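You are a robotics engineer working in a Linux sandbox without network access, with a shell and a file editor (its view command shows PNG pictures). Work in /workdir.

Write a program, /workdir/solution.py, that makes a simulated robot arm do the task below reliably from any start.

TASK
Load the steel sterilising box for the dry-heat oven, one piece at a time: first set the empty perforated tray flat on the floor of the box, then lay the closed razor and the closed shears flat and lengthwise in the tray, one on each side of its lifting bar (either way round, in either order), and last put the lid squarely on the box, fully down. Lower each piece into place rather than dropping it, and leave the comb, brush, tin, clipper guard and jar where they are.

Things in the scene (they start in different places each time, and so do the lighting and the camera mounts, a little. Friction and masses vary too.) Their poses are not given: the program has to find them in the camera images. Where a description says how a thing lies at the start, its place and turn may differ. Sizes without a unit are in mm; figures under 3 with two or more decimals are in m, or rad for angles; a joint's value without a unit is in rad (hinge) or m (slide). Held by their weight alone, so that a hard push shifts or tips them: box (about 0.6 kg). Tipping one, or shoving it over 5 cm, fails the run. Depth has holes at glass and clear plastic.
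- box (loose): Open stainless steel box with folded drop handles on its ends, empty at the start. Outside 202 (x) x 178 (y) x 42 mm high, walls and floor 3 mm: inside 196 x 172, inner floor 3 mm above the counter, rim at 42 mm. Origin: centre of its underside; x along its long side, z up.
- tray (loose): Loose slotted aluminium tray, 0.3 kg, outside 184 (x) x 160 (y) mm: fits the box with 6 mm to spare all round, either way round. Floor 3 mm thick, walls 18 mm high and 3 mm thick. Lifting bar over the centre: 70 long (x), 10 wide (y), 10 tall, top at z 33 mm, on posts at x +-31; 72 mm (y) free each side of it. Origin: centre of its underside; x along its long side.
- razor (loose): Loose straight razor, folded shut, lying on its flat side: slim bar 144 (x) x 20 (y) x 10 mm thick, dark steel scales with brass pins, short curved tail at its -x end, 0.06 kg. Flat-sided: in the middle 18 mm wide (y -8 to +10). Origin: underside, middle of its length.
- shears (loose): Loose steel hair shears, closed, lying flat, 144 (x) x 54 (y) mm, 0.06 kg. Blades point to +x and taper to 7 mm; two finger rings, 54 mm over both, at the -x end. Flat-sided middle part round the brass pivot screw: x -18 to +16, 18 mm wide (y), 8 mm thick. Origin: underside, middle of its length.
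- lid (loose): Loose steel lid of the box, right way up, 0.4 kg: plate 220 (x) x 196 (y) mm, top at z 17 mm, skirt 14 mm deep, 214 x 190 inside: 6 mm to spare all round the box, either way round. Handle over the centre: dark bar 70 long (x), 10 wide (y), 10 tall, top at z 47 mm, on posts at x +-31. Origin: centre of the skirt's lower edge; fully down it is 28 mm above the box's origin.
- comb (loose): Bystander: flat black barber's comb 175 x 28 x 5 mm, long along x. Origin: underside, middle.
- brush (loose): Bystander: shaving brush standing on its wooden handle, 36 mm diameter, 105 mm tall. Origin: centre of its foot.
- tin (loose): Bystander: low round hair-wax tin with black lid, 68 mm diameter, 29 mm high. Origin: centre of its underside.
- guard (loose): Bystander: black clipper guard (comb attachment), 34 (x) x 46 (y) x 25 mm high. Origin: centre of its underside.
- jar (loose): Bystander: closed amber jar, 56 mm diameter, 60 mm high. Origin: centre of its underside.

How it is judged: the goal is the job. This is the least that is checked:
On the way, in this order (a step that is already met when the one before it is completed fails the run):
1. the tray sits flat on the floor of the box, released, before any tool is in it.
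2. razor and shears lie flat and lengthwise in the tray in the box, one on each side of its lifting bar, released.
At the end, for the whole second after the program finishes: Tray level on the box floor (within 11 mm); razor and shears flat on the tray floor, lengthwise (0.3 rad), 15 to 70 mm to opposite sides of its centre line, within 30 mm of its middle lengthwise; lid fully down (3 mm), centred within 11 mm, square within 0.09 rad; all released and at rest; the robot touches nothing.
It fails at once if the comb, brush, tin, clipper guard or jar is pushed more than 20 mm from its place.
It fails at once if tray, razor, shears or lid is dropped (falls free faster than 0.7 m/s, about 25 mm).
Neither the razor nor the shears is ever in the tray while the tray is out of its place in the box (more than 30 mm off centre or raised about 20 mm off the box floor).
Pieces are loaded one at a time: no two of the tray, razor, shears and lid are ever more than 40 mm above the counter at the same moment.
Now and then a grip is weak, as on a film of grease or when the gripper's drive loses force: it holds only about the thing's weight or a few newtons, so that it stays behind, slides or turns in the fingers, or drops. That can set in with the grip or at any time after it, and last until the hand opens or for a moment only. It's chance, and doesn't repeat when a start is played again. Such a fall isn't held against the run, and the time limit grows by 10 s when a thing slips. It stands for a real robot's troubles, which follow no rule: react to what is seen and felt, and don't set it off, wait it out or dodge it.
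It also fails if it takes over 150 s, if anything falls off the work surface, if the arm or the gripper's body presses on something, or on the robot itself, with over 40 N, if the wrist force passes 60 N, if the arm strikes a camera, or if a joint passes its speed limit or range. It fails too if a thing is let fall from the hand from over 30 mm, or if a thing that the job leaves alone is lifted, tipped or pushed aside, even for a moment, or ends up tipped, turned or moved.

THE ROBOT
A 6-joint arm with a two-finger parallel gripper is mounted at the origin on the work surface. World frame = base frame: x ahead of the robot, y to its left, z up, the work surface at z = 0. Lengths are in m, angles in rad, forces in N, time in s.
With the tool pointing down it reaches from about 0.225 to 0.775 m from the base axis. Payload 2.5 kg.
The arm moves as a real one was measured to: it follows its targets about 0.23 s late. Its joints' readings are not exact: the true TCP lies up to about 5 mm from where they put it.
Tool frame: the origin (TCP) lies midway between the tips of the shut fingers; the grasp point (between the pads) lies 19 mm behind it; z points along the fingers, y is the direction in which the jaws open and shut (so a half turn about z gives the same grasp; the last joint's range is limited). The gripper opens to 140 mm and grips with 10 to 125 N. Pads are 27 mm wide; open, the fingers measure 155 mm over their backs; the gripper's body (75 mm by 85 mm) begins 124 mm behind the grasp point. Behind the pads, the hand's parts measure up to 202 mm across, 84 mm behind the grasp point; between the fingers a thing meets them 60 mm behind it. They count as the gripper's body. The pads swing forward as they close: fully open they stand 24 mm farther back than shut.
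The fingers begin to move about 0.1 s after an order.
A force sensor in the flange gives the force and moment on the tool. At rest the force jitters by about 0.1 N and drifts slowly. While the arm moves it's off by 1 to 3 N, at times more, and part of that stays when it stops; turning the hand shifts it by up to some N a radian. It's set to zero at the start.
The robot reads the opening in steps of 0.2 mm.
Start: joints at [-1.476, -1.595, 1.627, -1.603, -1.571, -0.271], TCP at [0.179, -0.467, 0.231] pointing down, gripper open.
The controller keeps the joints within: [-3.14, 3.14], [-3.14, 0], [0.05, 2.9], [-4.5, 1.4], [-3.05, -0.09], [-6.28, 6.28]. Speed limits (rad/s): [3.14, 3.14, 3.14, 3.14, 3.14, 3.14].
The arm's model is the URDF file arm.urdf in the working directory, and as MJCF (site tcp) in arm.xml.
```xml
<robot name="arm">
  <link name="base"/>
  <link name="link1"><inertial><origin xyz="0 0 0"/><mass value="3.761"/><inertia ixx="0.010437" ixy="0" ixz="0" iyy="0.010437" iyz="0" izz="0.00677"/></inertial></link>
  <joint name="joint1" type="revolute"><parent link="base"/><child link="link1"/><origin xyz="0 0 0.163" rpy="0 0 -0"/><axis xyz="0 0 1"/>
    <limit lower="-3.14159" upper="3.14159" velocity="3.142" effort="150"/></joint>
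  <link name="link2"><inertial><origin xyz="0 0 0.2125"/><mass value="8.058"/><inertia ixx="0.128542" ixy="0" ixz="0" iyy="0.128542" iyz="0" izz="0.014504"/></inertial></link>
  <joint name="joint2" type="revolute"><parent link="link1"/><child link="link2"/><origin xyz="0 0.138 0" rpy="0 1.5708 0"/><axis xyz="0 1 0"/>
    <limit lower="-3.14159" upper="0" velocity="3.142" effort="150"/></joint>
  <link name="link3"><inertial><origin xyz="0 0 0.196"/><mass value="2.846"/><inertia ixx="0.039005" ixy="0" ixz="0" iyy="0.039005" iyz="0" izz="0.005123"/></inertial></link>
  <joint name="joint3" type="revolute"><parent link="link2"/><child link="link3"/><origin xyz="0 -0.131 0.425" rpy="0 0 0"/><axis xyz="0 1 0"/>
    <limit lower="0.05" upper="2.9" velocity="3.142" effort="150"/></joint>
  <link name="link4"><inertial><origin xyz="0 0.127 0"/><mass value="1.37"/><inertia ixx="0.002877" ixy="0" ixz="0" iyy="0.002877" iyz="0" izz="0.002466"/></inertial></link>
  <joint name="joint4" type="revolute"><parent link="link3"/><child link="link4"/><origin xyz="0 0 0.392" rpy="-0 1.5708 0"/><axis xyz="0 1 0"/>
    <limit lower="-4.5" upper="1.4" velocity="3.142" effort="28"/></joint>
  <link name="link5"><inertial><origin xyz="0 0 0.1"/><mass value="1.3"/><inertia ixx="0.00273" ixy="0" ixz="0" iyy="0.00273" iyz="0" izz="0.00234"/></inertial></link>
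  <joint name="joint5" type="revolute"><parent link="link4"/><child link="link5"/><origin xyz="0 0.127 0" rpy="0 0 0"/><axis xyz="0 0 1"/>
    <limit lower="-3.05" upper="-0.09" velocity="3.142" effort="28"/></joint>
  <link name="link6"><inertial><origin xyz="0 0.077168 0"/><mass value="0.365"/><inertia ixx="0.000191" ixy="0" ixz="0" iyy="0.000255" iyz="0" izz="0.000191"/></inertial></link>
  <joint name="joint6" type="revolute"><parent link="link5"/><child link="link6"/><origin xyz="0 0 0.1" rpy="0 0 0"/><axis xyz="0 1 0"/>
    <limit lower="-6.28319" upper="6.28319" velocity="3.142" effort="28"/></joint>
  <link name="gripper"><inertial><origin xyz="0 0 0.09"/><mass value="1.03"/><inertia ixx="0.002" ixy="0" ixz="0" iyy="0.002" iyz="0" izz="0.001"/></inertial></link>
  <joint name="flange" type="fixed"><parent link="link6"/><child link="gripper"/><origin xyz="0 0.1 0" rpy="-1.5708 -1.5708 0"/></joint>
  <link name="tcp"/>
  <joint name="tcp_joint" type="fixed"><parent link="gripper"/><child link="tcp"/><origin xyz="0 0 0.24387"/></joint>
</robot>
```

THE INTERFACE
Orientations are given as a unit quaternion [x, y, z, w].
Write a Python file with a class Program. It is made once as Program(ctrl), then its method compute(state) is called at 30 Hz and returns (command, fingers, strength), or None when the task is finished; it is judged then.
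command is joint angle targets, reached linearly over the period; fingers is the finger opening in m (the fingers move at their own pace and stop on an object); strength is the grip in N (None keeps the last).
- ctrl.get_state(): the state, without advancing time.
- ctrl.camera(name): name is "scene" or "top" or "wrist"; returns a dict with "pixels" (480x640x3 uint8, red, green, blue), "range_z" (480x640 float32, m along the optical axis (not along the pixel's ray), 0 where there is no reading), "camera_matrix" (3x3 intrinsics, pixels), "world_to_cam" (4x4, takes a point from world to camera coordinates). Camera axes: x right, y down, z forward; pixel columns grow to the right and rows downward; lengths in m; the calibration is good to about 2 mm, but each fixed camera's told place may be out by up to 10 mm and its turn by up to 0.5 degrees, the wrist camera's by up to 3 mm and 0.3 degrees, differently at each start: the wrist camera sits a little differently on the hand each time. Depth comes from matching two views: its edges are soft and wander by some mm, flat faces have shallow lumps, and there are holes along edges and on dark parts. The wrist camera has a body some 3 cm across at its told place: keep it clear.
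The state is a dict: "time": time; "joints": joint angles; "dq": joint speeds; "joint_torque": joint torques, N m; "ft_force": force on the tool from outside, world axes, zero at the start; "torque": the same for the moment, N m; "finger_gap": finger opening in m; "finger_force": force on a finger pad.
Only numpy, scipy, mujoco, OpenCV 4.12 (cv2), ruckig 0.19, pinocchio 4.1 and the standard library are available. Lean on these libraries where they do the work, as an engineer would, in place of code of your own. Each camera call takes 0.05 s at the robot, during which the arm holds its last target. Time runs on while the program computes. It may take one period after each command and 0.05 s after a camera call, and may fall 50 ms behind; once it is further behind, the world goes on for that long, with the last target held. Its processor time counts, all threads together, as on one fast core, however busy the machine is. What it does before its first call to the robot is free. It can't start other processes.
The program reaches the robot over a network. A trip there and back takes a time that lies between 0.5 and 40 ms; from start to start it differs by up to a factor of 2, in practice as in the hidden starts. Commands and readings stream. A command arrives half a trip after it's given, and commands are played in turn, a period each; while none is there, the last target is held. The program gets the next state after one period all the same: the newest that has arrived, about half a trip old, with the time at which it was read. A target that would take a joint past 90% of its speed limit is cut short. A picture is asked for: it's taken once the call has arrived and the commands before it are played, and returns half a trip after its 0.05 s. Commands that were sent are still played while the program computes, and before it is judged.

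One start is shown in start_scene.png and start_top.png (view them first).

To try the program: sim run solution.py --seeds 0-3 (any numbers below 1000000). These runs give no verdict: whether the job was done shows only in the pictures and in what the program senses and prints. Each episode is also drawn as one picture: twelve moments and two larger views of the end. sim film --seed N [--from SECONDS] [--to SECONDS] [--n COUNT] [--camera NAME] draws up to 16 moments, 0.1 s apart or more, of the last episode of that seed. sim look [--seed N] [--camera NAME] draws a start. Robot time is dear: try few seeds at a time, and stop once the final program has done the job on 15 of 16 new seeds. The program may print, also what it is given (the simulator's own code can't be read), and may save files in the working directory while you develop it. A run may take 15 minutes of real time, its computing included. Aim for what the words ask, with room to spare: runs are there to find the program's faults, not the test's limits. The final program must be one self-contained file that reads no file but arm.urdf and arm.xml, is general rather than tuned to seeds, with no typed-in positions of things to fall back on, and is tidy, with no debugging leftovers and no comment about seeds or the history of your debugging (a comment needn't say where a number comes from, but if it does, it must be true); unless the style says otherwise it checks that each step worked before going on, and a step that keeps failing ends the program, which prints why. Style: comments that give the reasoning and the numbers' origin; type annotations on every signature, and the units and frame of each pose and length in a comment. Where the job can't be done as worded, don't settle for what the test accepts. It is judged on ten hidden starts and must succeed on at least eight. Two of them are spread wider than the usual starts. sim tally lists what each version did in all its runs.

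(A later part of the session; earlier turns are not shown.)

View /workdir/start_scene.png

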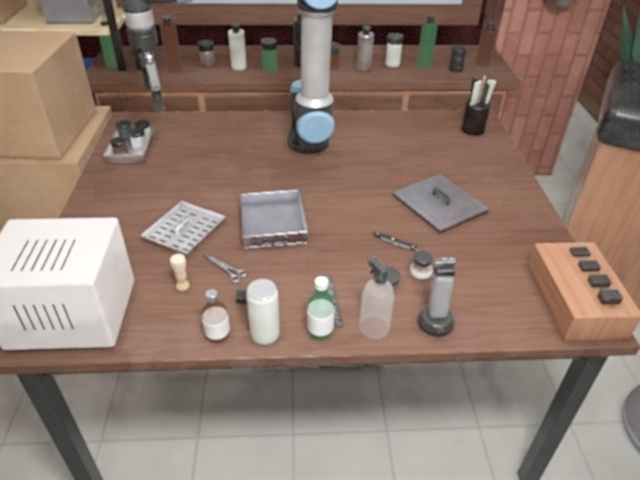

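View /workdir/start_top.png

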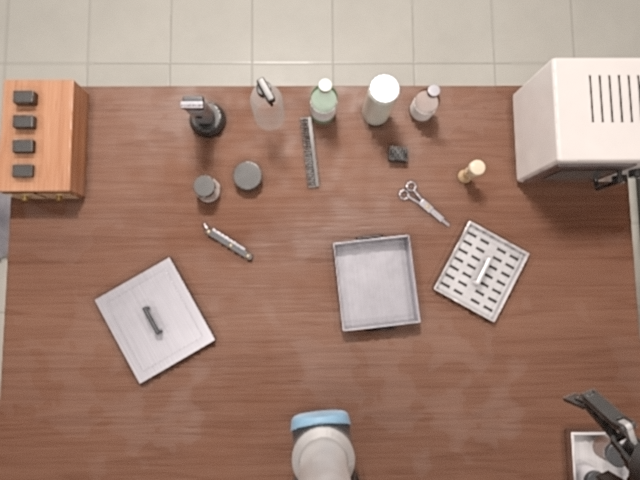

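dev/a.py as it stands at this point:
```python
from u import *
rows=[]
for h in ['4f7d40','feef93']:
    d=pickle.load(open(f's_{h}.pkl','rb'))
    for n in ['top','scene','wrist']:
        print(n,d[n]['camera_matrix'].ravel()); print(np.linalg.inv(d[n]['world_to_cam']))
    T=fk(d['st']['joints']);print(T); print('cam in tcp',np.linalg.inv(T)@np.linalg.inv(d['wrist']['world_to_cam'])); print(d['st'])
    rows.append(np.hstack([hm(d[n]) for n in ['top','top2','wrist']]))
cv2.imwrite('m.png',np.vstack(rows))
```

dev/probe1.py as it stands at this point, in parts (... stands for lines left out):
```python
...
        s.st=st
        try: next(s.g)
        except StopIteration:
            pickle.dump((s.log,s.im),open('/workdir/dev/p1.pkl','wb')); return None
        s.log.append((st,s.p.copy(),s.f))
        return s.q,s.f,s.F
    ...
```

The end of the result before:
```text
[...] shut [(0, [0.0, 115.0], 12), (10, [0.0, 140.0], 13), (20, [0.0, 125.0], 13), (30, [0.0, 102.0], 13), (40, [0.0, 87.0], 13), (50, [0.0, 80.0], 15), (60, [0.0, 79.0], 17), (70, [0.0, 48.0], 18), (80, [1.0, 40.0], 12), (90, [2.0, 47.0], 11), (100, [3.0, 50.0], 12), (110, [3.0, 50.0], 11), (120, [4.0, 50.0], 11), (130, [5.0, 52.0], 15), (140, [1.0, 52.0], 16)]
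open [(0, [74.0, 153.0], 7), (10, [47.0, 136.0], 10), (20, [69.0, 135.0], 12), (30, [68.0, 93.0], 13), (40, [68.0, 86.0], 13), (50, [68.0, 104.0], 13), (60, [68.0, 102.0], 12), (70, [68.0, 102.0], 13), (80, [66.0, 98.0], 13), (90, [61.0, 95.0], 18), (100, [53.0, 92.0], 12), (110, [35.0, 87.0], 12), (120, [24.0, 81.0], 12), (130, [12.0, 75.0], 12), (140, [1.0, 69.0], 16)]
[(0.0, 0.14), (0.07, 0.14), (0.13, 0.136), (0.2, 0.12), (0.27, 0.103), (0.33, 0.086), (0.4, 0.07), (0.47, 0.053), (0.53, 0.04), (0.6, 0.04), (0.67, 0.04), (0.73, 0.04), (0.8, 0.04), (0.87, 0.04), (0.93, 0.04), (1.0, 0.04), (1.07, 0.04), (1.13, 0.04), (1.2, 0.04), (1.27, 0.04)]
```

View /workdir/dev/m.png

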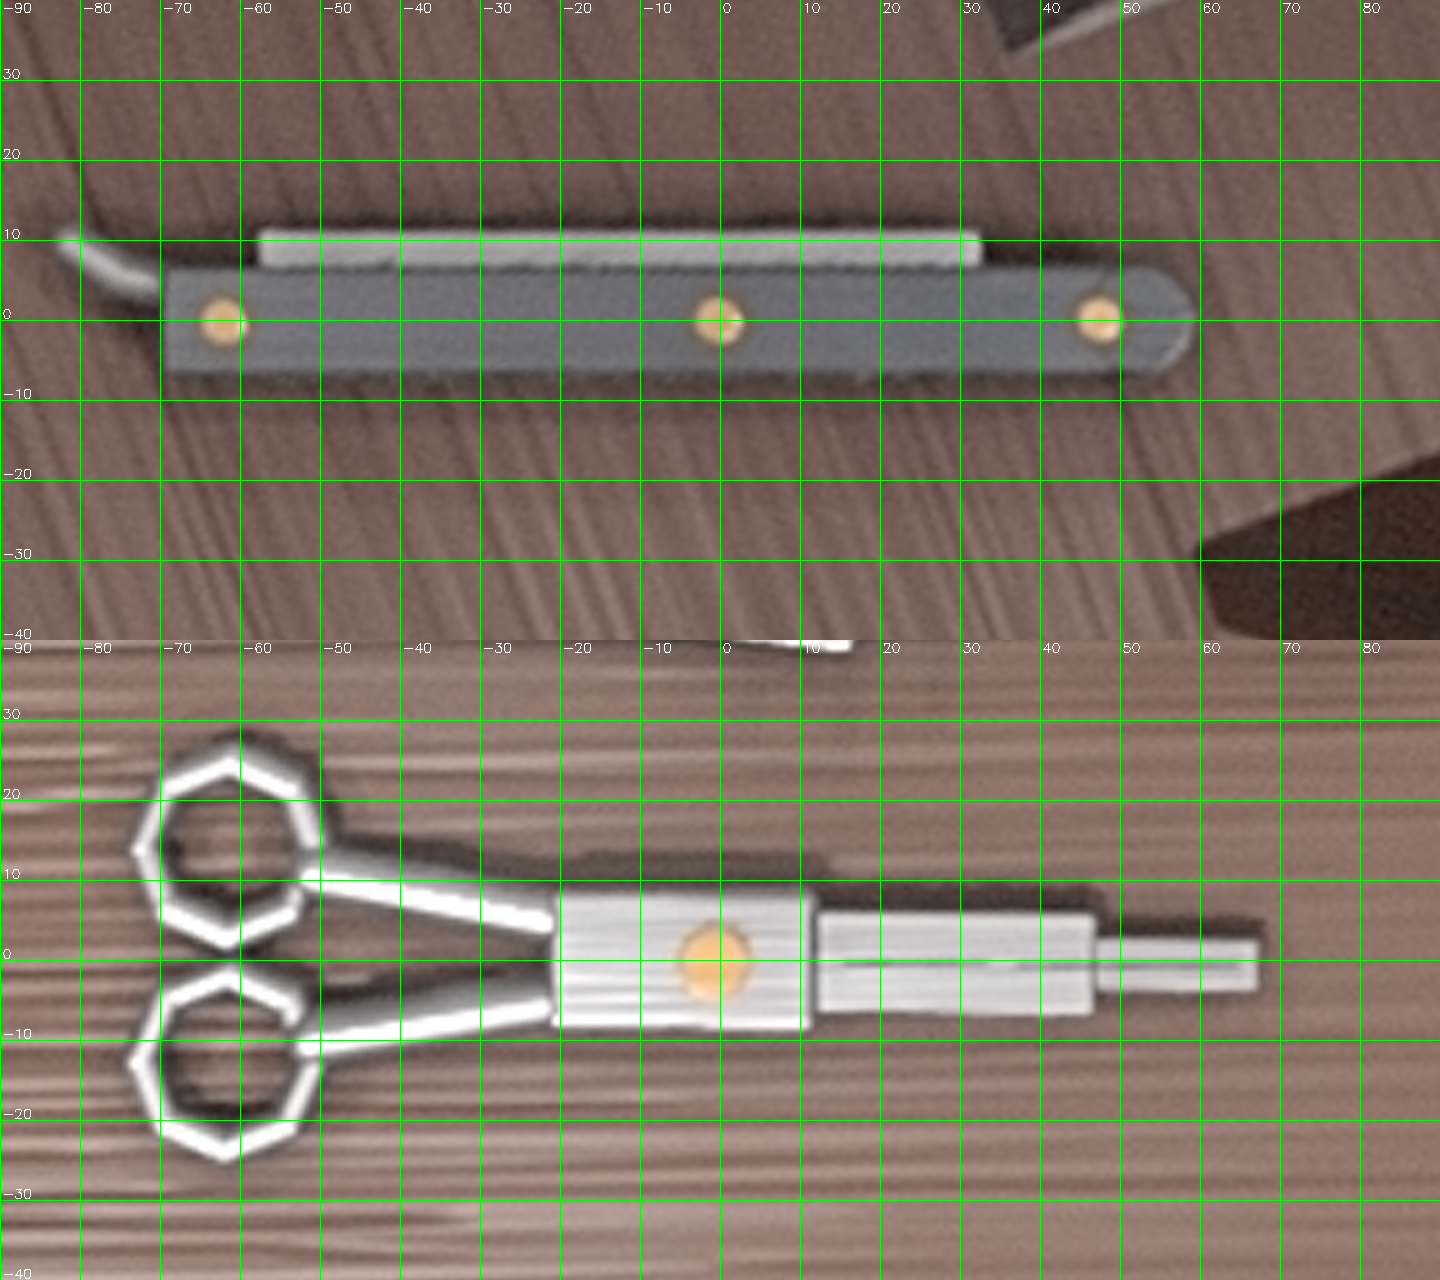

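```bash
cd /workdir; cat > solution.py <<'E'
"""Load the sterilising box: tray, razor, shears, then the lid.

The top camera finds each piece roughly; the wrist camera measures it, by fitting its outline to
the depth picture. Tray and lid have only 6 mm to spare, less than the errors of the camera mount
and the joints together. So the box and the piece in the hand are both measured by the wrist
camera with the hand turned the same way, which makes those errors cancel. Every piece is looked
at again after its release, and one that slipped or lies wrong is picked up where it is.

Units: m, rad, N, s. A `Pose` is a 4x4 matrix from a thing's own frame to the world (= base) frame
unless its comment names other frames. A `Hand` is the TCP as (x, y, z, yaw, pitch, roll) in the
world, all angles zero when it points down with the wrist camera towards +x; its yaw is not
wrapped, so that it also tells which way round the last joint is wound.
"""
from __future__ import annotations

from collections.abc import Callable, Generator, Sequence
from dataclasses import dataclass
from typing import Any

import cv2
import mujoco
import numpy as np
import ruckig
from scipy import ndimage
from scipy.spatial.transform import Rotation

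cv2.setNumThreads(1)  # all threads' time is charged, so more of them gain nothing

Array = np.ndarray
Pose = np.ndarray
Hand = np.ndarray
Steps = Generator[None, None, Any]  # a behaviour: it yields once per control period

MM = 1e-3
PERIOD = 1 / 30  # s
DOWN = np.diag([1.0, -1.0, -1.0, 1.0])  # TCP frame -> the same frame with z up

# Heights above the box's or the tray's origin, m (task description).
FLOOR = 3 * MM
RIM = 42 * MM
LID_SEAT = 28 * MM
TOOL_LANE = 41 * MM  # tray frame, y: the middle of the free strip between bar (5) and wall (77)

REACH = (0.235, 0.765)  # m from the base axis: the stated reach less 10 mm
LOOK_HEIGHT = 0.16  # m, world z of the TCP: from here the lid fits between the open fingers
LOOK_AHEAD = 25 * MM  # the thing looked at lies this far from the TCP towards the camera
CLEARANCE = 28 * MM  # under a carried piece: enough even if it slides the length of the grip

OPEN = 0.14  # m, finger opening that leaves the wrist camera the widest view
# N. About ten times the friction that the 0.4 kg lid needs, yet so light that a piece which hits
# something slides in the fingers before the wrist force reaches its 60 N limit.
GRIP = 20.0
TOUCH = 3.5  # N of upward force that count as contact; slow moves showed under 1 N of noise
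# m/s. Fingertips meeting the counter at 8 mm/s gave 40 N before the arm turned round.
CREEP = 0.0035
ATTEMPTS = 5  # per piece
GOOD_FIT = 0.55  # least share of a model that has to agree with the wrist camera's depth

CELL = 2.5 * MM  # grid of the height maps


class Setback(Exception):
    """A step did not work, but may if it is tried again."""


class Slip(Setback):
    """The piece has left the fingers."""


class Failure(Exception):
    """The job cannot go on."""


# ---------------------------------------------------------------------------------------- geometry

def make_pose(x: float, y: float, z: float, yaw: float = 0.0, pitch: float = 0.0,
              roll: float = 0.0) -> Pose:
    """Pose from a position (m) and z-y-x Euler angles (rad)."""
    pose = np.eye(4)
    pose[:3, :3] = Rotation.from_euler("ZYX", [yaw, pitch, roll]).as_matrix()
    pose[:3, 3] = x, y, z
    return pose


def coordinates(pose: Pose, near_yaw: float = 0.0) -> Array:
    """Inverse of `make_pose`, with the yaw within half a turn of `near_yaw`."""
    yaw, pitch, roll = Rotation.from_matrix(pose[:3, :3]).as_euler("ZYX")
    return np.r_[pose[:3, 3], near_yaw + wrap(yaw - near_yaw), pitch, roll]


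def wrap(angle: float, period: float = 2 * np.pi) -> float:
    """The angle equal to `angle`, up to whole periods, that is nearest to zero (rad)."""
    return (angle + period / 2) % period - period / 2


def transform(pose: Pose, points: Array) -> Array:
    """Points (..., 3; m) taken through a pose."""
    return points @ pose[:3, :3].T + pose[:3, 3]


def tilt(pose: Pose) -> float:
    """Angle between a pose's z axis and that of its parent frame (rad)."""
    return float(np.arccos(min(pose[2, 2], 1.0)))


def raised(hand: Hand, height: float) -> Hand:
    """The same hand pose moved straight up by `height` (m)."""
    return hand + [0, 0, height, 0, 0, 0]


def fit_plane(xy: Array, z: Array, damping: float = 0.0) -> Array:
    """(a, b, c) of z = a x + b y + c (m), ignoring outliers; `damping` (m^2) favours level."""
    design = np.c_[xy, np.ones(len(xy))]
    plane = np.array([0.0, 0.0, np.median(z)])
    for scale in np.array([12, 6, 3, 2, 1.5]) * MM:
        weight = 1 / (1 + ((z - design @ plane) / scale) ** 2) ** 2
        normal = (design.T * weight) @ design + np.diag([damping, damping, 0]) * weight.sum()
        plane = np.linalg.lstsq(normal, (design.T * weight) @ z, rcond=None)[0]
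    return plane


# ------------------------------------------------------------------------------------------ models

@dataclass
class Face:
    """A level top face. All in mm, in the frame of its piece."""
    corners: Array  # (n, 2), anticlockwise
    top: float  # its height
    side: float = 0.0  # depth of the step down at its outline (negative: up); 0: do not fit it
    broad: bool = True  # wide enough for the depth picture to show its true height


def rectangle(x0: float, x1: float, half_width: float) -> Array:
    """Corners (mm) of a rectangle that is symmetric about the x axis."""
    return np.array([(x0, -half_width), (x1, -half_width), (x1, half_width), (x0, half_width)])


def octagon(x: float, y: float, radius: float) -> Array:
    """Corners (mm) of a regular octagon."""
    angles = np.arange(8) * np.pi / 4
    return np.c_[x + radius * np.cos(angles), y + radius * np.sin(angles)]


def edge_field(height: Array) -> Array:
    """Slope of a height map (rows, columns, 2), saturated so that tall things do not dominate."""
    smooth = cv2.GaussianBlur(height.astype(np.float32), (0, 0), 0.8)
    slope = np.dstack(np.gradient(smooth))
    return (slope / np.sqrt((slope ** 2).sum(2, keepdims=True) + (2 * MM) ** 2)).astype(np.float32)


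class Piece:
    """Shape of a thing, prepared for searching and fitting, and how it is held.

    All attributes are in m, in the thing's own frame.
    """

    DRAWING = 0.5  # mm per pixel of the drawing that the samples and templates are taken from
    HALF = 320  # pixels from its middle to its border

    def __init__(self, name: str, faces: Sequence[Face], grip: tuple[float, ...] = (0, 0, 0),
                 width: float = 0.0, leeway: float = 0.0, is_tool: bool = False) -> None:
        """Later faces cover earlier ones. `grip` is the place of the TCP, `width` the width between
        the pads there, and `leeway` how far along x the grip may be shifted (all in mm)."""
        self.name, self.is_tool = name, is_tool
        self.grip, self.width, self.leeway = np.array(grip) * MM, width * MM, leeway * MM
        height = np.zeros((2 * self.HALF + 1,) * 2, np.float32)  # indexed [x, y]
        broad = np.zeros_like(height)
        for face in faces:
            outline = [np.rint(face.corners[:, ::-1] / self.DRAWING + self.HALF).astype(np.int32)]
            cv2.fillPoly(height, outline, face.top * MM)
            cv2.fillPoly(broad, outline, float(face.broad))
        self._sample_surface(height, broad > 0)
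        self._sample_edges(faces, height)
        self._draw_templates(height)
        corners = np.vstack([face.corners for face in faces]) * MM
        self.half_size = np.abs(corners).max(0)
        x, y = (np.linspace(-h, h, int(h / (8 * MM)) + 2) for h in self.half_size)
        self.underside = np.stack(np.meshgrid(x, y, [0.0]), -1).reshape(-1, 3)

    def _sample_surface(self, height: Array, broad: Array) -> None:
        """Points on the broad faces, clear of the steps, where depth is blurred."""
        window = 11 if self.is_tool else 15
        flat = ndimage.maximum_filter(height, window) == ndimage.minimum_filter(height, window)
        stride = 4 if self.is_tool else 16
        cells = np.argwhere((flat & broad)[::stride, ::stride]) * stride
        self.surface = np.c_[(cells - self.HALF) * self.DRAWING * MM, height[tuple(cells.T)]]

    def _sample_edges(self, faces: Sequence[Face], height: Array) -> None:
        """Points along the upper edges of the steps, each with its downhill direction and depth."""
        rows = []
        for face in (face for face in faces if face.side):
            for start, end in zip(face.corners, np.roll(face.corners, -1, 0)):
                length = np.linalg.norm(end - start)
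                downhill = np.sign(face.side) * np.array([1, -1]) * (end - start)[::-1] / length
                count = int(np.ceil(length / 3))
                for share in (np.arange(count) + 0.5) / count:
                    point = start + share * (end - start)
                    top = face.top - min(face.side, 0)
                    beyond = np.rint((point + 3 * downhill) / self.DRAWING).astype(int) + self.HALF
                    if height[tuple(beyond)] < (top - 2.5) * MM:  # else it abuts another face
                        rows.append([*point * MM, top * MM, *downhill, 0, abs(face.side) * MM])
        table = np.array(rows)
        self.edges, self.downhill, self.drop = table[:, :3], table[:, 3:6], table[:, 6]

    def _draw_templates(self, height: Array) -> None:
        """(yaw, edge field, support) on the height maps' grid for every 5 degrees of yaw."""
        scale = self.DRAWING * MM / CELL
        smooth = cv2.GaussianBlur(height, (0, 0), 0.5 / scale)
        radius = int(np.linalg.norm(np.argwhere(height > 0) - self.HALF, axis=1).max() * scale) + 4
        self.templates = []
        for degrees in range(0, 360 if self.is_tool else 180, 5):
            warp = cv2.getRotationMatrix2D((self.HALF, self.HALF), degrees, scale)
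            warp[:, 2] += radius - self.HALF
            turned = cv2.warpAffine(smooth, warp, (2 * radius + 1,) * 2)
            support = cv2.dilate((turned > 0.5 * MM).astype(np.float32), np.ones((3, 3)))
            self.templates.append((np.radians(degrees), edge_field(turned), support))


# Sizes are from the task description; the tools' finer outlines were measured in wrist pictures.
# The box is fitted by its rim's outside and the tray by its walls' inside, as these stay in view
# with the one inside the other. The fingertips stop 8 mm above the tray's floor and the lid's
# plate, which puts the bar at the middle of the pads, and go down to the underside of a tool.
BOX = Piece("box", [Face(rectangle(-101, 101, 89), 42, 42, False),
                    Face(rectangle(-98, 98, 86), 3, 0, False)])
TRAY = Piece("tray", [Face(rectangle(-92, 92, 80), 18, 0, False),
                      Face(rectangle(-89, 89, 77), 3, -15),
                      Face(rectangle(-35, 35, 5), 33, 10, False)], (0, 0, 11), 10, 8)
LID = Piece("lid", [Face(rectangle(-110, 110, 98), 17, 17),
                    Face(rectangle(-35, 35, 5), 47, 10, False)], (0, 0, 25), 10, 8)
RAZOR = Piece("razor", [
    Face(np.array([(-57, 1), (-57, 5), (-70, 11), (-72, 8)]), 7, 7, False),
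    Face(np.array([(-57, -8), (67, -8), (72, -1), (67, 5.5), (45, 5.5), (45, 10), (-45, 10),
                   (-45, 5.5), (-57, 5.5)]), 10, 10)], (4, 1, 0), 18, 24, True)
SHEARS = Piece("shears", [
    *(Face(octagon(-58, y, 13.5), 4, 4, False) for y in (-13.5, 13.5)),
    *(Face(octagon(-58, y, 9), 0, 0, False) for y in (-13.5, 13.5)),
    Face(np.array([(-18, 2.5), (-18, 7), (-48, 13), (-48, 8.5)]), 5, 5, False),
    Face(np.array([(-18, -7), (-18, -2.5), (-48, -8.5), (-48, -13)]), 5, 5, False),
    Face(rectangle(51, 72, 3.5), 5, 5),
    Face(rectangle(16, 51, 6.5), 6, 6),
    Face(rectangle(-18, 16, 9), 8, 8)], (-1, 0, 0), 18, 8, True)


# -------------------------------------------------------------------------------------- perception

class HeightMap:
    """Heights (m) on a square grid in the world's xy plane, indexed [x, y]."""

    def __init__(self, points: Array, low: Array, high: Array) -> None:
        """From world points (n, 3), over the rectangle with the xy corners `low` and `high`."""
        self.low = np.asarray(low)
        shape = tuple(np.ceil((high - self.low) / CELL).astype(int))
        cells = self.cells(points)
        inside = ((cells >= 0) & (cells < shape)).all(1)
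        height = np.full(shape, -np.inf, np.float32)
        np.maximum.at(height, tuple(cells[inside].T), points[inside, 2].astype(np.float32))
        distance, nearest = ndimage.distance_transform_edt(np.isinf(height), return_indices=True)
        self.height = np.nan_to_num(height[tuple(nearest)], neginf=0.0)
        self.seen = distance < 2

    def cells(self, points: Array) -> Array:
        """Grid indices (..., 2) of world points."""
        return np.rint((points[..., :2] - self.low) / CELL).astype(int)

    def read(self, layer: Array, points: Array) -> Array:
        """Values of a layer of this grid under world points; beyond it, those at its border."""
        cells = np.clip(self.cells(points), 0, np.array(layer.shape) - 1)
        return layer[cells[..., 0], cells[..., 1]]

    def search(self, piece: Piece, count: int, allowed: Array | None = None) -> list[Pose]:
        """The `count` poses at which the piece's edges best match the map's, best first."""
        field = edge_field(self.height) * self.seen[..., None]
        radius = len(piece.templates[0][1]) // 2
        field = np.pad(field, ((radius, radius), (radius, radius), (0, 0)))
        energy = (field ** 2).sum(2)
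        # Dice's coefficient: edges that the model lacks count against a match as missing ones do.
        scores = np.array([
            2 * cv2.matchTemplate(field, template, cv2.TM_CCORR)
            / (cv2.matchTemplate(energy, support, cv2.TM_CCORR) + (template ** 2).sum())
            for _, template, support in piece.templates])
        if allowed is not None:
            scores *= allowed
        poses = []
        for _ in range(count):
            turn, i, j = np.unravel_index(scores.argmax(), scores.shape)
            poses.append(make_pose(*self.low + CELL * np.array([i, j]), 0, piece.templates[turn][0]))
            # Neighbours within 25 degrees and 20 mm are the same match.
            scores[np.arange(turn - 5, turn + 6) % len(scores),
                   max(i - 8, 0):i + 9, max(j - 8, 0):j + 9] = 0
        return poses

    def rest(self, piece: Piece, pose: Pose) -> Pose:
        """A level pose at z = 0, raised and tilted until the piece's faces lie on the map."""
        under = self.read(self.height, transform(pose, piece.surface)) - piece.surface[:, 2]
        a, b, c = fit_plane(piece.surface[:, :2], under, (8 * MM) ** 2)
        return pose @ make_pose(0, 0, c, 0, -np.arctan(a), np.arctan(b))


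class View:
    """One camera picture as world points (m), with the gripper masked out."""

    def __init__(self, shot: dict[str, Array], tcp: Pose | None = None, gap: float = 0.0) -> None:
        """`tcp` and the finger opening `gap` (m) are given for pictures of the wrist camera."""
        self.matrix, self.world_to_cam = shot["camera_matrix"], shot["world_to_cam"]
        self.pose = np.linalg.inv(self.world_to_cam)
        distance, nearest = ndimage.distance_transform_edt(shot["range_z"] <= 0,
                                                           return_indices=True)
        self.depth = shot["range_z"][tuple(nearest)]
        rows, columns = np.indices(self.depth.shape)
        rays = np.dstack([columns, rows, np.ones_like(rows)]) @ np.linalg.inv(self.matrix).T
        self.points = transform(self.pose, rays * self.depth[..., None])
        hidden = distance > 5
        if tcp is not None:
            x, y, z = np.moveaxis(transform(np.linalg.inv(tcp), self.points), 2, 0)
            pads = (z < 5 * MM) & (abs(x) < 18 * MM) & (abs(abs(y) - gap / 2 - 4 * MM) < 8 * MM)
            links = (z < -35 * MM) & (abs(x) < 50 * MM) & (abs(y) < 110 * MM)
            hidden |= cv2.dilate((pads | links).astype(np.uint8), np.ones((13, 13))) > 0
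        self.usable = ~hidden
        self.cloud = self.points[self.usable & (distance == 0)]

    def counter(self) -> Array:
        """The counter's plane z = a x + b y + c (world, m) as this picture shows it."""
        points = self.cloud[::50]
        points = points[abs(points[:, 2]) < 20 * MM]
        # The counter is the lowest surface; floors and the lid's plate may take up more room.
        points = points[points[:, 2] < np.percentile(points[:, 2], 85)]
        return fit_plane(points[:, :2], points[:, 2])

    def probe(self, points: Array) -> tuple[Array, Array]:
        """For world points (n, m, 3): how far the surface seen lies in front of each along the
        optical axis (m), and whether the picture can tell."""
        projected = transform(self.world_to_cam, points) @ self.matrix.T
        pixels = (projected[..., :2] / projected[..., 2:]).astype(np.float32)
        depth = cv2.remap(self.depth, pixels, None, cv2.INTER_LINEAR, borderMode=cv2.BORDER_REPLICATE)
        known = cv2.remap(self.usable.astype(np.uint8), pixels, None, cv2.INTER_NEAREST)
        return projected[..., 2] - depth, known > 0

    def _match_edges(self, piece: Piece, pose: Pose, reach: float) -> tuple[Array, Array]:
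        """For each edge point in view: how it moves across its edge with a twist of the piece,
        and how far (m) the nearest depth step within `reach` is, infinite if there is none."""
        rays = piece.edges - transform(np.linalg.inv(pose), self.pose[:3, 3])
        lean = (piece.downhill * rays).sum(1) / rays[:, 2]  # positive where the side face shows
        # A side face that shows is a ramp in the picture, and its middle is what can be found.
        sink = np.where(lean > 0, piece.drop / 2, 0)
        points = piece.edges - np.outer(sink, [0, 0, 1])
        offsets = np.arange(-reach - 2 * MM, reach + 2.1 * MM, 0.5 * MM)
        height, known = self.probe(
            transform(pose, points[:, None] + piece.downhill[:, None] * offsets[:, None]))
        fall = height[:, :-6] - height[:, 6:]  # over 3 mm, about the width of the depth's blur
        peak = (fall[:, 1:-1] >= fall[:, :-2]) & (fall[:, 1:-1] > fall[:, 2:])
        steep = fall[:, 1:-1] > 0.25 * np.minimum(piece.drop, 20 * MM)[:, None]
        at_height = abs(height[:, 1:-7] - sink[:, None]) < reach + 0.4 * piece.drop[:, None]
        found = np.where(peak & steep & at_height, offsets[4:-4], np.inf)
        error = found[np.arange(len(found)), abs(found).argmin(1)]
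        across = piece.downhill - np.outer(lean, [0, 0, 1])
        use = known.all(1) & (lean * piece.drop < 7 * MM)
        return np.c_[across, np.cross(points, across)][use], error[use]

    def _match_surface(self, piece: Piece, pose: Pose) -> tuple[Array, Array]:
        """For each surface point in view: how it rises with a twist of the piece, and how far (m)
        the surface seen is above it."""
        if not len(piece.surface):
            return np.empty((0, 6)), np.empty(0)
        height, known = self.probe(transform(pose, piece.surface)[None])
        up = np.tile([0.0, 0.0, 1.0], (len(piece.surface), 1))
        return np.c_[up, np.cross(piece.surface, up)][known[0]], height[0][known[0]]

    def fit(self, piece: Piece, pose: Pose) -> tuple[Pose, float]:
        """Refine a pose that is right to about 8 mm; also give the share of the model that fits."""
        # The box stays on the counter, and a tool is too narrow to show its roll.
        free = [0, 1, 5] if piece is BOX else [0, 1, 2, 4, 5] if piece.is_tool else list(range(6))
        damping = np.array([1, 1, 1, 1e-3, 1e-3, 1e-3])[free]  # holds what the view leaves open
        for reach in np.array([9, 7, 5, 4, 3, 3, 3]) * MM:
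            edge_rows, edge_error = self._match_edges(piece, pose, reach)
            face_rows, face_error = self._match_surface(piece, pose)
            rows = np.vstack([edge_rows, face_rows])[:, free]
            error = np.clip(np.r_[edge_error, face_error], -1, 1)
            weighted = rows.T * np.maximum(1 - (error / (1.3 * reach)) ** 2, 0) ** 2  # Tukey
            twist = np.zeros(6)
            twist[free] = np.linalg.solve(weighted @ rows + np.diag(damping), weighted @ error)
            pose = pose @ make_pose(*twist[:3], *twist[:2:-1])
        if len(edge_error) < 0.2 * len(piece.edges):
            return pose, 0.0
        faces = np.mean(abs(face_error) < 3 * MM) if len(face_error) else 1.0
        return pose, float(np.mean(abs(edge_error) < 2.2 * MM) * faces)

    def find(self, piece: Piece, near: Pose, radius: float = 0.16,
             above: float = -1.0) -> Pose | None:
        """The piece's pose, sought within `radius` (m) of `near` and above world z `above`."""
        grid = HeightMap(self.cloud, near[:2, 3] - radius - piece.half_size[0],
                         near[:2, 3] + radius + piece.half_size[0])
        grid.height = np.maximum(grid.height, above)
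        guesses = grid.search(piece, 8 if piece.is_tool else 3)
        if piece is BOX:
            a, b, c = self.counter()
            guesses = [make_pose(*p[:2, 3], p[:2, 3] @ (a, b) + c, 0, -a, b)
                       @ make_pose(0, 0, 0, coordinates(p)[3]) for p in [near, *guesses]]
        else:
            guesses = [near, *(grid.rest(piece, guess) for guess in guesses)]
        pose, share = max((self.fit(piece, guess) for guess in guesses), key=lambda fit: fit[1])
        return pose if share >= GOOD_FIT and pose[2, 3] > above else None


class Overview:
    """The whole counter as the top camera shows it, good to about 15 mm."""

    def __init__(self, shot: dict[str, Array]) -> None:
        view = View(shot)
        a, b, c = view.counter()  # takes out the error in the camera's told tilt and height
        points = view.points - (view.points @ [a, b, 0] + c)[..., None] * [0, 0, 1]
        low, high = np.array([0.0, -0.8]), np.array([0.9, 0.8])  # world xy: all that is in reach
        self.map = HeightMap(points[view.usable], low, high)
        self.map.height = np.maximum(self.map.height, -5 * MM)
        self.things = cv2.medianBlur(self.map.height, 3)  # m, kept up to date as pieces are moved

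        # The tools are hardly thicker than this camera's depth noise, but they are grey on
        # reddish wood. Greyness, relative to the wood nearby to allow for glare, is therefore
        # added to the height, a full grey counting as 6 mm.
        colour = shot["pixels"].astype(np.float32)
        redness = (colour[..., 0] - colour[..., 1]) / (colour.sum(2) + 30)
        wood = cv2.morphologyEx(cv2.blur(redness, (5, 5)), cv2.MORPH_CLOSE, np.ones((17, 17)))
        grey = np.clip(1 - redness / np.maximum(wood, 0.02), 0, 1) * (wood > 0.02)
        points[..., 2] = 0.5 * cv2.blur(points[..., 2], (3, 3)) + 6 * MM * grey
        self.tool_map = HeightMap(points[view.usable], low, high)

        self.cell_xy = low + CELL * np.moveaxis(np.indices(self.things.shape), 0, 2)
        radius = np.linalg.norm(self.cell_xy, axis=2)
        self.in_reach = (radius > REACH[0] - 0.03) & (radius < REACH[1] + 0.03)

    def covered(self, piece: Piece, pose: Pose, margin: float) -> Array:
        """Which cells lie within `margin` (m) of the rectangle round a piece."""
        local = (self.cell_xy - pose[:2, 3]) @ pose[:2, :2]
        return (abs(local) < piece.half_size + margin).all(2)

    def candidates(self, piece: Piece, others: dict[Piece, Pose]) -> list[Pose]:
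        """Where the piece may be, likeliest first, away from the other pieces' known places."""
        allowed = self.in_reach.copy()
        for other, pose in others.items():
            if other is not piece:
                allowed &= ~self.covered(other, pose, 0.0)
        return (self.tool_map if piece.is_tool else self.map).search(piece, 4, allowed)

    def mark(self, piece: Piece, pose: Pose, present: bool) -> None:
        """Note that a piece has come to a place, or has left it."""
        if present:
            cells = self.covered(piece, pose, 0.0)
            self.things[cells] = np.maximum(self.things[cells], pose[2, 3] + piece.edges[:, 2].max())
        else:
            # Whatever is higher than a piece can be is a neighbour.
            self.things[self.covered(piece, pose, 15 * MM) & (self.things < 55 * MM)] = 0

    def tallest(self, margin: float) -> Array:
        """For each cell, the height (m) of the tallest thing within `margin` (m) in x and y."""
        return cv2.dilate(self.things, np.ones((2 * int(margin / CELL) + 1,) * 2))


# ------------------------------------------------------------------------------------------ motion

class Kinematics:
    """The arm's model."""

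    def __init__(self) -> None:
        self.model = mujoco.MjModel.from_xml_path("arm.xml")
        self.data = mujoco.MjData(self.model)
        self.site = self.model.site("tcp").id

    def forward(self, joints: Array) -> Pose:
        """Pose of the TCP."""
        self.data.qpos[:] = joints
        mujoco.mj_kinematics(self.model, self.data)
        pose = np.eye(4)
        pose[:3, :3] = self.data.site_xmat[self.site].reshape(3, 3)
        pose[:3, 3] = self.data.site_xpos[self.site]
        return pose

    def inverse(self, hand: Hand, joints: Array) -> Array:
        """Joint angles for a hand pose, by Newton's method from those of a period earlier."""
        goal = make_pose(*hand) @ DOWN
        jacobian = np.zeros((6, 6))
        for _ in range(3):
            pose = self.forward(joints)
            mujoco.mj_comPos(self.model, self.data)
            mujoco.mj_jacSite(self.model, self.data, jacobian[:3], jacobian[3:], self.site)
            turn = Rotation.from_matrix(goal[:3, :3] @ pose[:3, :3].T).as_rotvec()
            joints = joints + np.linalg.solve(jacobian, np.r_[goal[:3, 3] - pose[:3, 3], turn])
        if (joints < self.model.jnt_range[:, 0]).any() or (joints > self.model.jnt_range[:, 1]).any():
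            raise Failure("the hand's next pose is beyond a joint's range")
        return joints


def line(start: Hand, end: Hand) -> Array:
    """A straight path, as an array of hand poses."""
    return np.linspace(start, end, 2)


def arc(start: Hand, end: Hand, inset: float = 0.0) -> Array:
    """A path that swings round the base, on the way bending `inset` (m) towards it."""
    share = np.linspace(0, 1, 121)
    path = np.linspace(start, end, len(share))
    bearing = np.linspace(np.arctan2(start[1], start[0]), np.arctan2(end[1], end[0]), len(share))
    radius = np.linspace(np.hypot(*start[:2]), np.hypot(*end[:2]), len(share))
    radius -= inset * (1 - (2 * share - 1) ** 4)
    path[:, 0], path[:, 1] = radius * np.cos(bearing), radius * np.sin(bearing)
    return path


def timed(path: Array, speed: float, acceleration: float) -> Array:
    """One hand pose per period along a path, from rest to rest (limits in m/s and m/s^2)."""
    steps = np.diff(path, axis=0)
    # Turning is counted as travel, at such a rate that no joint exceeds 2 rad/s: the base joint
    # follows the bearing, and the last joint the yaw relative to it.
    swing = np.diff(np.arctan2(path[:, 1], path[:, 0]))
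    turns = np.abs(np.c_[swing, steps[:, 3] - swing, 2 * steps[:, 4:]]).max(1)
    lengths = np.hypot(np.linalg.norm(steps[:, :3], axis=1), turns * speed / 2.0)
    along = np.r_[0, np.cumsum(lengths)]
    request = ruckig.InputParameter(1)
    request.current_position, request.target_position = [0.0], [along[-1]]
    request.max_velocity, request.max_acceleration = [speed], [acceleration]
    request.max_jerk = [8 * acceleration]
    trajectory = ruckig.Trajectory(1)
    ruckig.Ruckig(1).calculate(request, trajectory)
    times = np.linspace(0, trajectory.duration, int(trajectory.duration / PERIOD) + 2)[1:]
    progress = [trajectory.at_time(time)[0][0] for time in times]
    return np.column_stack([np.interp(progress, along, column) for column in path.T])


class Robot:
    """Arm, fingers and wrist camera, as behaviours that `Program.compute` steps through."""

    def __init__(self, ctrl: Any) -> None:
        self.ctrl = ctrl
        self.kinematics = Kinematics()
        self.state = ctrl.get_state()
        self.joints = np.array(self.state["joints"])  # the target
        self.hand = coordinates(self.measured())  # the target
        self.opening = OPEN  # m, the target
        self.held: Piece | None = None

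    def measured(self) -> Pose:
        """The hand's pose by the joints' readings, with z up."""
        return self.kinematics.forward(self.state["joints"]) @ DOWN

    def step(self, hand: Hand) -> Steps:
        """Aim at a hand pose for one period, watching the grip."""
        self.joints = self.kinematics.inverse(hand, self.joints)
        self.hand = np.array(hand)
        yield
        if self.held and self.state["finger_gap"] < 0.4 * self.held.width:
            piece, self.held = self.held, None
            raise Slip(f"the {piece.name} slipped out of the fingers")

    def wait(self, done: Callable[[], bool], limit: float) -> Steps:
        """Stand still until `done`, but at most `limit` (s)."""
        for _ in range(round(limit / PERIOD)):
            if done():
                return
            yield from self.step(self.hand)

    def follow(self, path: Array, speed: float = 0.45, acceleration: float = 1.2) -> Steps:
        """Move along a path of hand poses through free space."""
        for hand in timed(path, speed, acceleration):
            yield from self.step(hand)

    def rise(self, height: float, speed: float = 0.3) -> Steps:
        """Move straight up to world z `height` (m), if that is higher."""
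        if height > self.hand[2]:
            yield from self.follow(line(self.hand, raised(self.hand, height - self.hand[2])), speed)

    def settle(self) -> Steps:
        """Wait until the lagging arm has come within 1 mrad of its target in every joint."""
        yield from self.wait(lambda: abs(self.state["joints"] - self.joints).max() < 1e-3, 1.0)

    def lower(self, stages: Sequence[tuple[float, float]]) -> Steps:
        """Go straight down through stages of (world z in m, speed in m/s), until something is felt.

        Returns the world z (m) of the contact, from which the hand has then backed off by 1 mm, or
        None if there was none.
        """
        heights = [self.hand[2]]
        for goal, speed in stages:
            if goal < heights[-1]:
                path = line(raised(np.zeros(6), heights[-1]), raised(np.zeros(6), goal))
                heights.extend(timed(path, speed, 0.5)[:, 2])
        heights += heights[-1:] * 8  # the arm arrives 0.23 s after its target
        readings = [self.state["ft_force"][2]]
        for height in heights:
            yield from self.step(raised(self.hand, height - self.hand[2]))
            readings.append(self.state["ft_force"][2])
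            # The sensor's offset wanders, and the faster the arm moves the more: compare with the
            # last two seconds, and allow up to 4 N more at speed.
            lag = self.measured()[2, 3] - height
            if readings[-1] - np.median(readings[-60:]) > TOUCH + min(lag / (3 * MM), 4.0):
                contact = self.measured()[2, 3]
                # Aiming well above at first turns the lagging arm round sooner.
                for above in (4 * MM, 3 * MM, MM):
                    yield from self.step(raised(self.hand, contact + above - self.hand[2]))
                return contact
        return None

    def open(self, opening: float) -> Steps:
        """Set the fingers to `opening` (m), letting go of what they hold."""
        self.held, self.opening = None, opening
        yield from self.wait(lambda: abs(self.state["finger_gap"] - opening) < 2 * MM, 1.0)

    def close(self, piece: Piece) -> Steps:
        """Grip a piece, and check by the finger opening that it is held by its flat sides."""
        self.opening = 0.0
        gaps = []

        def stopped() -> bool:
            gaps.append(self.state["finger_gap"])
            return len(gaps) > 10 and gaps[-6] - gaps[-1] < 0.3 * MM

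        yield from self.wait(stopped, 1.5)
        if not 0.45 * piece.width < gaps[-1] < piece.width + 5 * MM:
            raise Setback(f"the fingers stopped at {gaps[-1] / MM:.0f} mm on the {piece.name}")
        self.held = piece

    def look(self) -> Steps:
        """Come to rest and return the wrist camera's `View`."""
        yield from self.settle()
        return View(self.ctrl.camera("wrist"), self.measured() @ DOWN, self.state["finger_gap"])


# --------------------------------------------------------------------------------------------- job

def crowding(cloud: Array, hand: Hand, opening: float) -> int:
    """How many world points are in the way of the hand as it comes down to a pose."""
    x, y, z = transform(np.linalg.inv(make_pose(*hand)), cloud).T
    out = abs(y) - opening / 2  # m outwards from a pad's face
    # Pads are 27 x 7.5 mm; from 50 mm up, the links stand up to 35 mm out. A few mm are added.
    pads = (z > 5 * MM) & (abs(x) < 17 * MM) & (out > -2 * MM) & (out < 11 * MM)
    links = (z > 45 * MM) & (abs(x) < 24 * MM) & (out < 40 * MM)
    body = (z > 130 * MM) & (abs(x) < 50 * MM) & (abs(y) < 65 * MM)
    return int((pads | links | body).sum())


class Program:
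    """The job."""

    def __init__(self, ctrl: Any) -> None:
        self.ctrl = ctrl
        self.robot = Robot(ctrl)
        self.home = self.robot.hand.copy()  # the arm is out of the top camera's way here
        self.overview = Overview(ctrl.camera("top"))
        self.poses: dict[Piece, Pose] = {}  # where each thing was last seen or let go
        self.box_yaw = 0.0  # rad, world: the hand's yaw for everything it does over the box
        self.view: View | None = None  # the latest look at the box
        self.steps = self.job()

    def compute(self, state: dict[str, Any]) -> tuple[Array, float, float] | None:
        """Joint targets (rad), finger opening (m) and grip (N) for the next period."""
        self.robot.state = state
        try:
            next(self.steps)
        except StopIteration:
            return None
        except Failure as failure:
            self.say(f"giving up: {failure}")
            return None
        return self.robot.joints, self.robot.opening, GRIP

    def say(self, message: str) -> None:
        """Print a message with the robot's time."""
        print(f"{self.robot.state['time']:6.1f} s  {message}")

    def job(self) -> Steps:
        """Find the box, then load it piece by piece."""
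        for piece in (LID, TRAY, BOX, RAZOR, SHEARS):
            self.poses[piece] = self.overview.candidates(piece, self.poses)[0]
        yield from self.locate(BOX)
        self.box_yaw = self.robot.hand[3]
        for piece in (TRAY, RAZOR, SHEARS, LID):
            yield from self.load(piece)
        self.say("the box is loaded and shut")

    def load(self, piece: Piece) -> Steps:
        """Put one piece in its place, from wherever it lies, until it is seen to be there."""
        for _ in range(ATTEMPTS):
            try:
                view = yield from self.locate(piece)
                if self.fault(piece) is not None:  # else it has slipped right into place
                    in_hand = yield from self.pick(piece, view)
                    yield from self.place(piece, in_hand)
                yield from self.inspect(piece)
                self.say(f"the {piece.name} is in place")
                return
            except Setback as setback:
                self.say(str(setback))
                if isinstance(setback, Slip):
                    self.poses[piece] = self.robot.measured() @ make_pose(0, 0, -piece.grip[2])
                yield from self.robot.open(min(self.robot.state["finger_gap"] + 12 * MM, OPEN))
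        yield from self.robot.rise(LOOK_HEIGHT)
        raise Failure(f"the {piece.name} is not in place after {ATTEMPTS} attempts")

    # Looking

    def travel(self, goal: Hand) -> Steps:
        """Take the empty hand to a pose, high enough to pass over everything with open fingers."""
        robot = self.robot
        under = self.overview.map.read(self.overview.tallest(0.09), arc(robot.hand, goal))
        height = max(goal[2], min(under.max() + 0.02, 0.3))
        yield from robot.rise(min(height, max(under.max() + 0.02, 0.1)))
        robot.opening = OPEN
        yield from robot.follow(arc(robot.hand, raised(goal, height - goal[2])))
        if goal[2] > under[-1] + 0.02:
            yield from robot.follow(line(robot.hand, goal))
        yield from robot.open(OPEN)

    def look_at(self, pose: Pose, yaw: float) -> Steps:
        """Return a `View` of a thing from above, with the hand at `yaw` (rad, world)."""
        xy = pose[:2, 3] - LOOK_AHEAD * np.array([np.cos(yaw), np.sin(yaw)])
        xy *= np.clip(np.hypot(*xy), REACH[0] + 0.03, REACH[1] - 0.03) / np.hypot(*xy)
        yield from self.travel(np.r_[xy, LOOK_HEIGHT, yaw, 0, 0])
        return (yield from self.robot.look())

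    def along(self, pose: Pose) -> float:
        """The hand yaw (rad, world) that lies along a thing and is nearest to that for the box."""
        return self.box_yaw + wrap(coordinates(pose)[3] - self.box_yaw, np.pi)

    def locate(self, piece: Piece) -> Steps:
        """Measure a thing's pose with the wrist camera; return the `View` that showed it."""
        view = yield from self.sight(piece, self.poses[piece])
        if view:
            return view
        self.say(f"the {piece.name} is not where it was expected; searching the counter")
        yield from self.travel(self.home)
        yield from self.robot.settle()
        self.overview = Overview(self.ctrl.camera("top"))
        sure = {BOX: self.poses[BOX]} if piece is not BOX else {}
        for guess in self.overview.candidates(piece, sure):
            view = yield from self.sight(piece, guess)
            if view:
                return view
        raise Failure(f"the {piece.name} cannot be found")

    def sight(self, piece: Piece, guess: Pose) -> Steps:
        """Look for a thing near a guess; return the `View`, or None if it is not there."""
        for _ in range(2):
            view = yield from self.look_at(guess, self.along(guess))
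            pose = view.find(piece, guess)
            if pose is None:
                return None
            self.poses[piece] = pose
            # If it is far from the middle of the picture, the fingers may hide its neighbours.
            if np.linalg.norm(pose[:2, 3] - guess[:2, 3]) < 0.05:
                break
            guess = pose
        return view

    def inspect(self, piece: Piece) -> Steps:
        """Look into the box, update what is known of it, and check all that has been loaded."""
        view = yield from self.look_at(self.poses[BOX], self.box_yaw)
        order = [BOX, TRAY, RAZOR, SHEARS]
        visible = [LID] if piece is LID else order[:order.index(piece) + 1]
        for thing in visible:
            pose = view.find(thing, self.poses[thing], 0.06)
            if pose is not None:
                self.poses[thing] = pose
            elif thing is piece:
                raise Setback(f"the {piece.name} is not to be seen at the box")
        if fault := self.fault(piece):
            raise Setback(f"the {piece.name} {fault}")

    def fault(self, piece: Piece) -> str | None:
        """What is wrong with the place where a piece was last seen, or None if it is right."""
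        base, seat = (TRAY, FLOOR) if piece.is_tool else (BOX, FLOOR if piece is TRAY else LID_SEAT)
        relative = np.linalg.inv(self.poses[base]) @ self.poses[piece]
        x, y, z, yaw, pitch, _ = coordinates(relative)
        if piece.is_tool:
            # The task's limits (30 mm, 15 to 70 mm, 0.3 rad), less what the camera may be out by.
            if abs(x) > 25 * MM or not 19 * MM < abs(y) < 68.5 * MM or abs(wrap(yaw, np.pi)) > 0.2:
                return "does not lie lengthwise beside the lifting bar"
            if piece is SHEARS and y * self.side_of(RAZOR) > 0:
                return "lies on the razor's side of the lifting bar"
        # Box and piece leave 6 mm of play, to which 2 mm are added for the camera.
        elif max(abs(x), abs(y)) > 8 * MM or abs(wrap(yaw, np.pi)) > 0.08:
            return "is not square with the box"
        if abs(z - seat) > 2.5 * MM or (abs(pitch) if piece.is_tool else tilt(relative)) > 0.03:
            return "is not fully down"
        return None

    def side_of(self, tool: Piece) -> float:
        """+1 or -1: on which side of the lifting bar a tool is, along the tray's y axis."""
        return float(np.sign(transform(np.linalg.inv(self.poses[TRAY]), self.poses[tool][:3, 3])[1]))

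    # Picking

    def plan_grasp(self, piece: Piece, view: View) -> tuple[Hand, float]:
        """The hand pose and finger opening (m) with the most room round the fingers."""
        pose = self.poses[piece]
        cloud = view.cloud[np.linalg.norm(view.cloud[:, :2] - pose[:2, 3], axis=1) < 0.12]
        yaw = self.along(pose)
        half_turn = make_pose(0, 0, 0, np.pi * round((yaw - coordinates(pose)[3]) / np.pi))
        options = []
        for shift in np.linspace(-1, 1, 7) * piece.leeway:
            hand = coordinates(pose @ make_pose(*piece.grip + [shift, 0, 0]) @ half_turn, yaw)
            if tilt(pose) < 0.05:  # it lies flat, and the rest is noise
                hand[4:] = 0
            for spare in np.array([22, 16, 11]) * MM:
                opening = piece.width + spare
                # Twenty points in the way weigh as much as 2 mm of shift or of room in the jaws.
                cost = crowding(cloud, hand, opening) + (abs(shift) - spare) / (0.1 * MM)
                options.append((cost, hand, opening))
        _, hand, opening = min(options, key=lambda option: option[0])
        if not REACH[0] - 0.01 < np.hypot(*hand[:2]) < REACH[1] + 0.01 or tilt(pose) > 0.7:
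            raise Failure(f"the {piece.name} lies where the hand cannot grip it")
        return hand, opening

    def pick(self, piece: Piece, view: View) -> Steps:
        """Grip a piece; return the pose that it should have in the hand's frame (z up)."""
        robot, pose = self.robot, self.poses[piece]
        grasp, robot.opening = self.plan_grasp(piece, view)
        # The fingers come down along their own length; they close in on the way.
        above = coordinates(make_pose(*grasp) @ make_pose(0, 0, 0.09), grasp[3])
        yield from robot.follow(line(robot.hand, above), 0.3)
        yield from robot.open(robot.opening)
        near = coordinates(make_pose(*grasp) @ make_pose(0, 0, 20 * MM), grasp[3])
        yield from robot.follow(line(above, np.r_[grasp[:2], near[2:]]), 0.15, 0.8)
        yield from robot.settle()
        if piece.is_tool:
            # A tool is so thin that the wrist camera's 3 mm of error in height matter: feel for
            # the surface under it, and grip 1.5 mm above that, as the pads advance on closing.
            contact = yield from robot.lower([(grasp[2] + 4 * MM, 0.04), (grasp[2] - 6 * MM, CREEP)])
            if contact is not None:
                if contact > grasp[2] + 6 * MM:
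                    raise Setback(f"the fingers met something above the {piece.name}")
                yield from robot.step(raised(robot.hand, 0.5 * MM))
        elif (yield from robot.lower([(grasp[2], 0.04)])) is not None:
            raise Setback(f"the fingers met something above the {piece.name}")
        yield from robot.close(piece)
        self.overview.mark(piece, pose, False)
        self.overview.mark(BOX, self.poses[BOX], True)
        in_hand = np.linalg.inv(make_pose(*grasp)) @ pose
        return in_hand

    # Placing

    def seat(self, piece: Piece, in_hand: Pose) -> Hand:
        """The hand pose that puts a piece, held at `in_hand` (hand frame), in its place."""
        if piece.is_tool:
            side = self.side_of(RAZOR) * (1 if piece is RAZOR else -1)
            goal = self.poses[TRAY] @ make_pose(0, side * TOOL_LANE, FLOOR)
        else:
            goal = self.poses[BOX] @ make_pose(0, 0, FLOOR if piece is TRAY else LID_SEAT)
        hands = [coordinates(goal @ make_pose(0, 0, 0, turn) @ np.linalg.inv(in_hand), self.box_yaw)
                 for turn in (0, np.pi)]
        return min(hands, key=lambda hand: abs(hand[3] - self.box_yaw))

    def carry(self, piece: Piece, in_hand: Pose, goal: Hand) -> Steps:
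        """Lift a piece and bring it over the hand pose `goal`.

        The way is low and leads over bare counter where it can, so that a piece which slips falls
        only a little and hits nothing.
        """
        robot, grid = self.robot, self.overview.map
        tallest = self.overview.tallest(20 * MM)
        outline = transform(in_hand, piece.underside)  # hand frame
        routes = []
        for inset in np.arange(0, 0.3, 0.04):
            path = arc(robot.hand, goal, inset)
            if inset and np.hypot(path[:, 0], path[:, 1]).min() < 0.3:  # keeps the lid off the arm
                break
            under = np.array([grid.read(tallest, transform(make_pose(*hand), outline)).max()
                              for hand in path[::3]])
            stride = np.linalg.norm(np.diff(path[::3, :2], axis=0), axis=1)
            height = max(under.max() - 12 * MM, RIM) + CLEARANCE - in_hand[2, 3]
            # A metre over other things counts as four over bare counter, one of height as ten.
            routes.append((stride @ (1 + 3 * (under[1:] > 8 * MM)) + 10 * height, height, path))
        _, height, path = min(routes, key=lambda route: route[0])
        path[:, 2] = max(height, robot.hand[2] + CLEARANCE)
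        yield from robot.follow(line(robot.hand, path[0]), 0.12, 0.6)
        yield from robot.follow(path, 0.28, 0.6)

    def measure_in_hand(self, piece: Piece, expected: Pose) -> Steps:
        """Return the held piece's pose in the hand's frame (z up), or None if it is not seen."""
        view = yield from self.robot.look()
        hand = self.robot.measured()
        pose, share = view.fit(piece, hand @ expected)
        if share < 0.8:  # it has slid or turned
            pose = view.find(piece, hand @ expected, 0.04, hand[2, 3] - piece.grip[2] - 0.03)
        if pose is None or np.linalg.norm(pose[:3, 3] - hand[:3, 3]) > 0.07:
            return None
        in_hand = coordinates(np.linalg.inv(hand) @ pose)
        if piece.is_tool:
            in_hand[5] = 0  # the pads hold its flat sides upright
        return make_pose(*in_hand)

    def place(self, piece: Piece, expected: Pose) -> Steps:
        """Carry the held piece to the box, lower it until it is felt to rest, and let go."""
        robot = self.robot
        source = self.poses[piece]
        yield from self.carry(piece, expected, self.seat(piece, expected))
        in_hand = yield from self.measure_in_hand(piece, expected)
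        if in_hand is None or tilt(in_hand) > 0.45:
            yield from self.put_aside(piece, expected)
            raise Setback(f"the {piece.name} had turned in the fingers and was put down again")
        seat = self.seat(piece, in_hand)
        depth = RIM - (LID_SEAT if piece is LID else 2 * FLOOR if piece.is_tool else FLOOR)
        entry = seat[2] + depth  # world z of the TCP when the underside is level with the rim
        yield from robot.follow(line(robot.hand, np.r_[seat[:2], entry + 12 * MM, seat[3:]]), 0.15, 0.6)
        yield from robot.settle()
        stages = [(seat[2] + 2.5 * MM, 0.04), (seat[2] - 6 * MM, CREEP)]
        if not piece.is_tool:  # this is where a piece that is off centre would meet the rim
            stages = [(entry + 2 * MM, 0.03), (entry - 2 * MM, 2 * CREEP), *stages]
        contact = yield from robot.lower(stages)
        if contact is not None and contact > seat[2] + 8 * MM:
            yield from self.put_aside(piece, in_hand)
            yield from self.locate(BOX)
            raise Setback(f"the {piece.name} met something on its way down and was put aside")
        yield from robot.step(raised(robot.hand, -0.7 * MM))
        yield from robot.open(piece.width + 14 * MM)
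        self.poses[piece] = make_pose(*seat) @ in_hand

    def put_aside(self, piece: Piece, in_hand: Pose) -> Steps:
        """Set the held piece down on the nearest stretch of bare counter, for a fresh grip."""
        robot, overview = self.robot, self.overview
        room = ndimage.distance_transform_edt((overview.things < 7 * MM) & overview.map.seen) * CELL
        radius = np.linalg.norm(overview.cell_xy, axis=2)
        free = (room > np.linalg.norm(piece.half_size) + 0.015) & (radius > 0.3) & (radius < 0.65)
        if not free.any():
            raise Failure(f"there is no room to put the {piece.name} down")
        spots = overview.cell_xy[free]
        spot = spots[np.linalg.norm(spots - robot.hand[:2], axis=1).argmin()]
        goal = np.r_[spot, -in_hand[2, 3], robot.hand[3], 0, 0]
        yield from self.carry(piece, in_hand, goal)
        yield from robot.settle()
        yield from robot.lower([(goal[2] + 8 * MM, 0.03), (goal[2] - 5 * MM, 1.5 * CREEP)])
        yield from robot.open(piece.width + 22 * MM)
        self.poses[piece] = make_pose(*goal) @ in_hand
        overview.mark(piece, self.poses[piece], True)
E
cat > dev/e.py <<'E'
import sys,os,time,glob; sys.path.insert(0,'/workdir'); os.chdir('/workdir')
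from u import *
t=time.time()
import solution as S
print('import',time.time()-t)
ims=[]
for f in sorted(glob.glob('dev/s_*.pkl')):
    d=pickle.load(open(f,'rb')); t=time.process_time(); o=S.Overview(d['top']); poses={}; I=d['top']['pixels'][...,::-1].copy()
    for p,col in zip((S.LID,S.TRAY,S.BOX,S.RAZOR,S.SHEARS),[(255,0,0),(0,255,0),(0,0,255),(0,255,255),(255,0,255)]):
        c=o.candidates(p,poses); poses[p]=c[0]
        Q=S.transform(d['top']['world_to_cam']@c[0],p.edges)@d['top']['camera_matrix'].T
        for u in Q[:,:2]/Q[:,2:]: I[int(u[1])%480,int(u[0])%640]=col
    print(f,time.process_time()-t); ims.append(I[120:420])
ims.append(ims[0]*0)
cv2.imwrite('dev/m.png',np.vstack([np.hstack(ims[i:i+3]) for i in range(0,15,3)]))
log,im=pickle.load(open('dev/p1.pkl','rb'))
for n,ps in dict(box=[S.BOX],box180=[S.BOX],razor=[S.RAZOR,S.SHEARS],razorlow=[S.RAZOR],lid=[S.LID,S.TRAY,S.BOX,S.RAZOR],tray=[S.TRAY,S.BOX,S.LID,S.RAZOR],shears=[S.SHEARS,S.RAZOR],shearslow=[S.SHEARS]).items():
    c,st=im[n]; t=time.process_time(); v=S.View(c,fk(st['joints']),st['finger_gap']); t1=time.process_time()-t
    S.GOOD_FIT=0
    for p in ps:
        t=time.process_time(); T=v.find(p,fk(st['joints'])@S.DOWN); print(n,p.name,S.coordinates(T),round(v.fit(p,T)[1],2),round(t1,2),round(time.process_time()-t,2))
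E
cd dev; OMP_NUM_THREADS=1 python e.py
```

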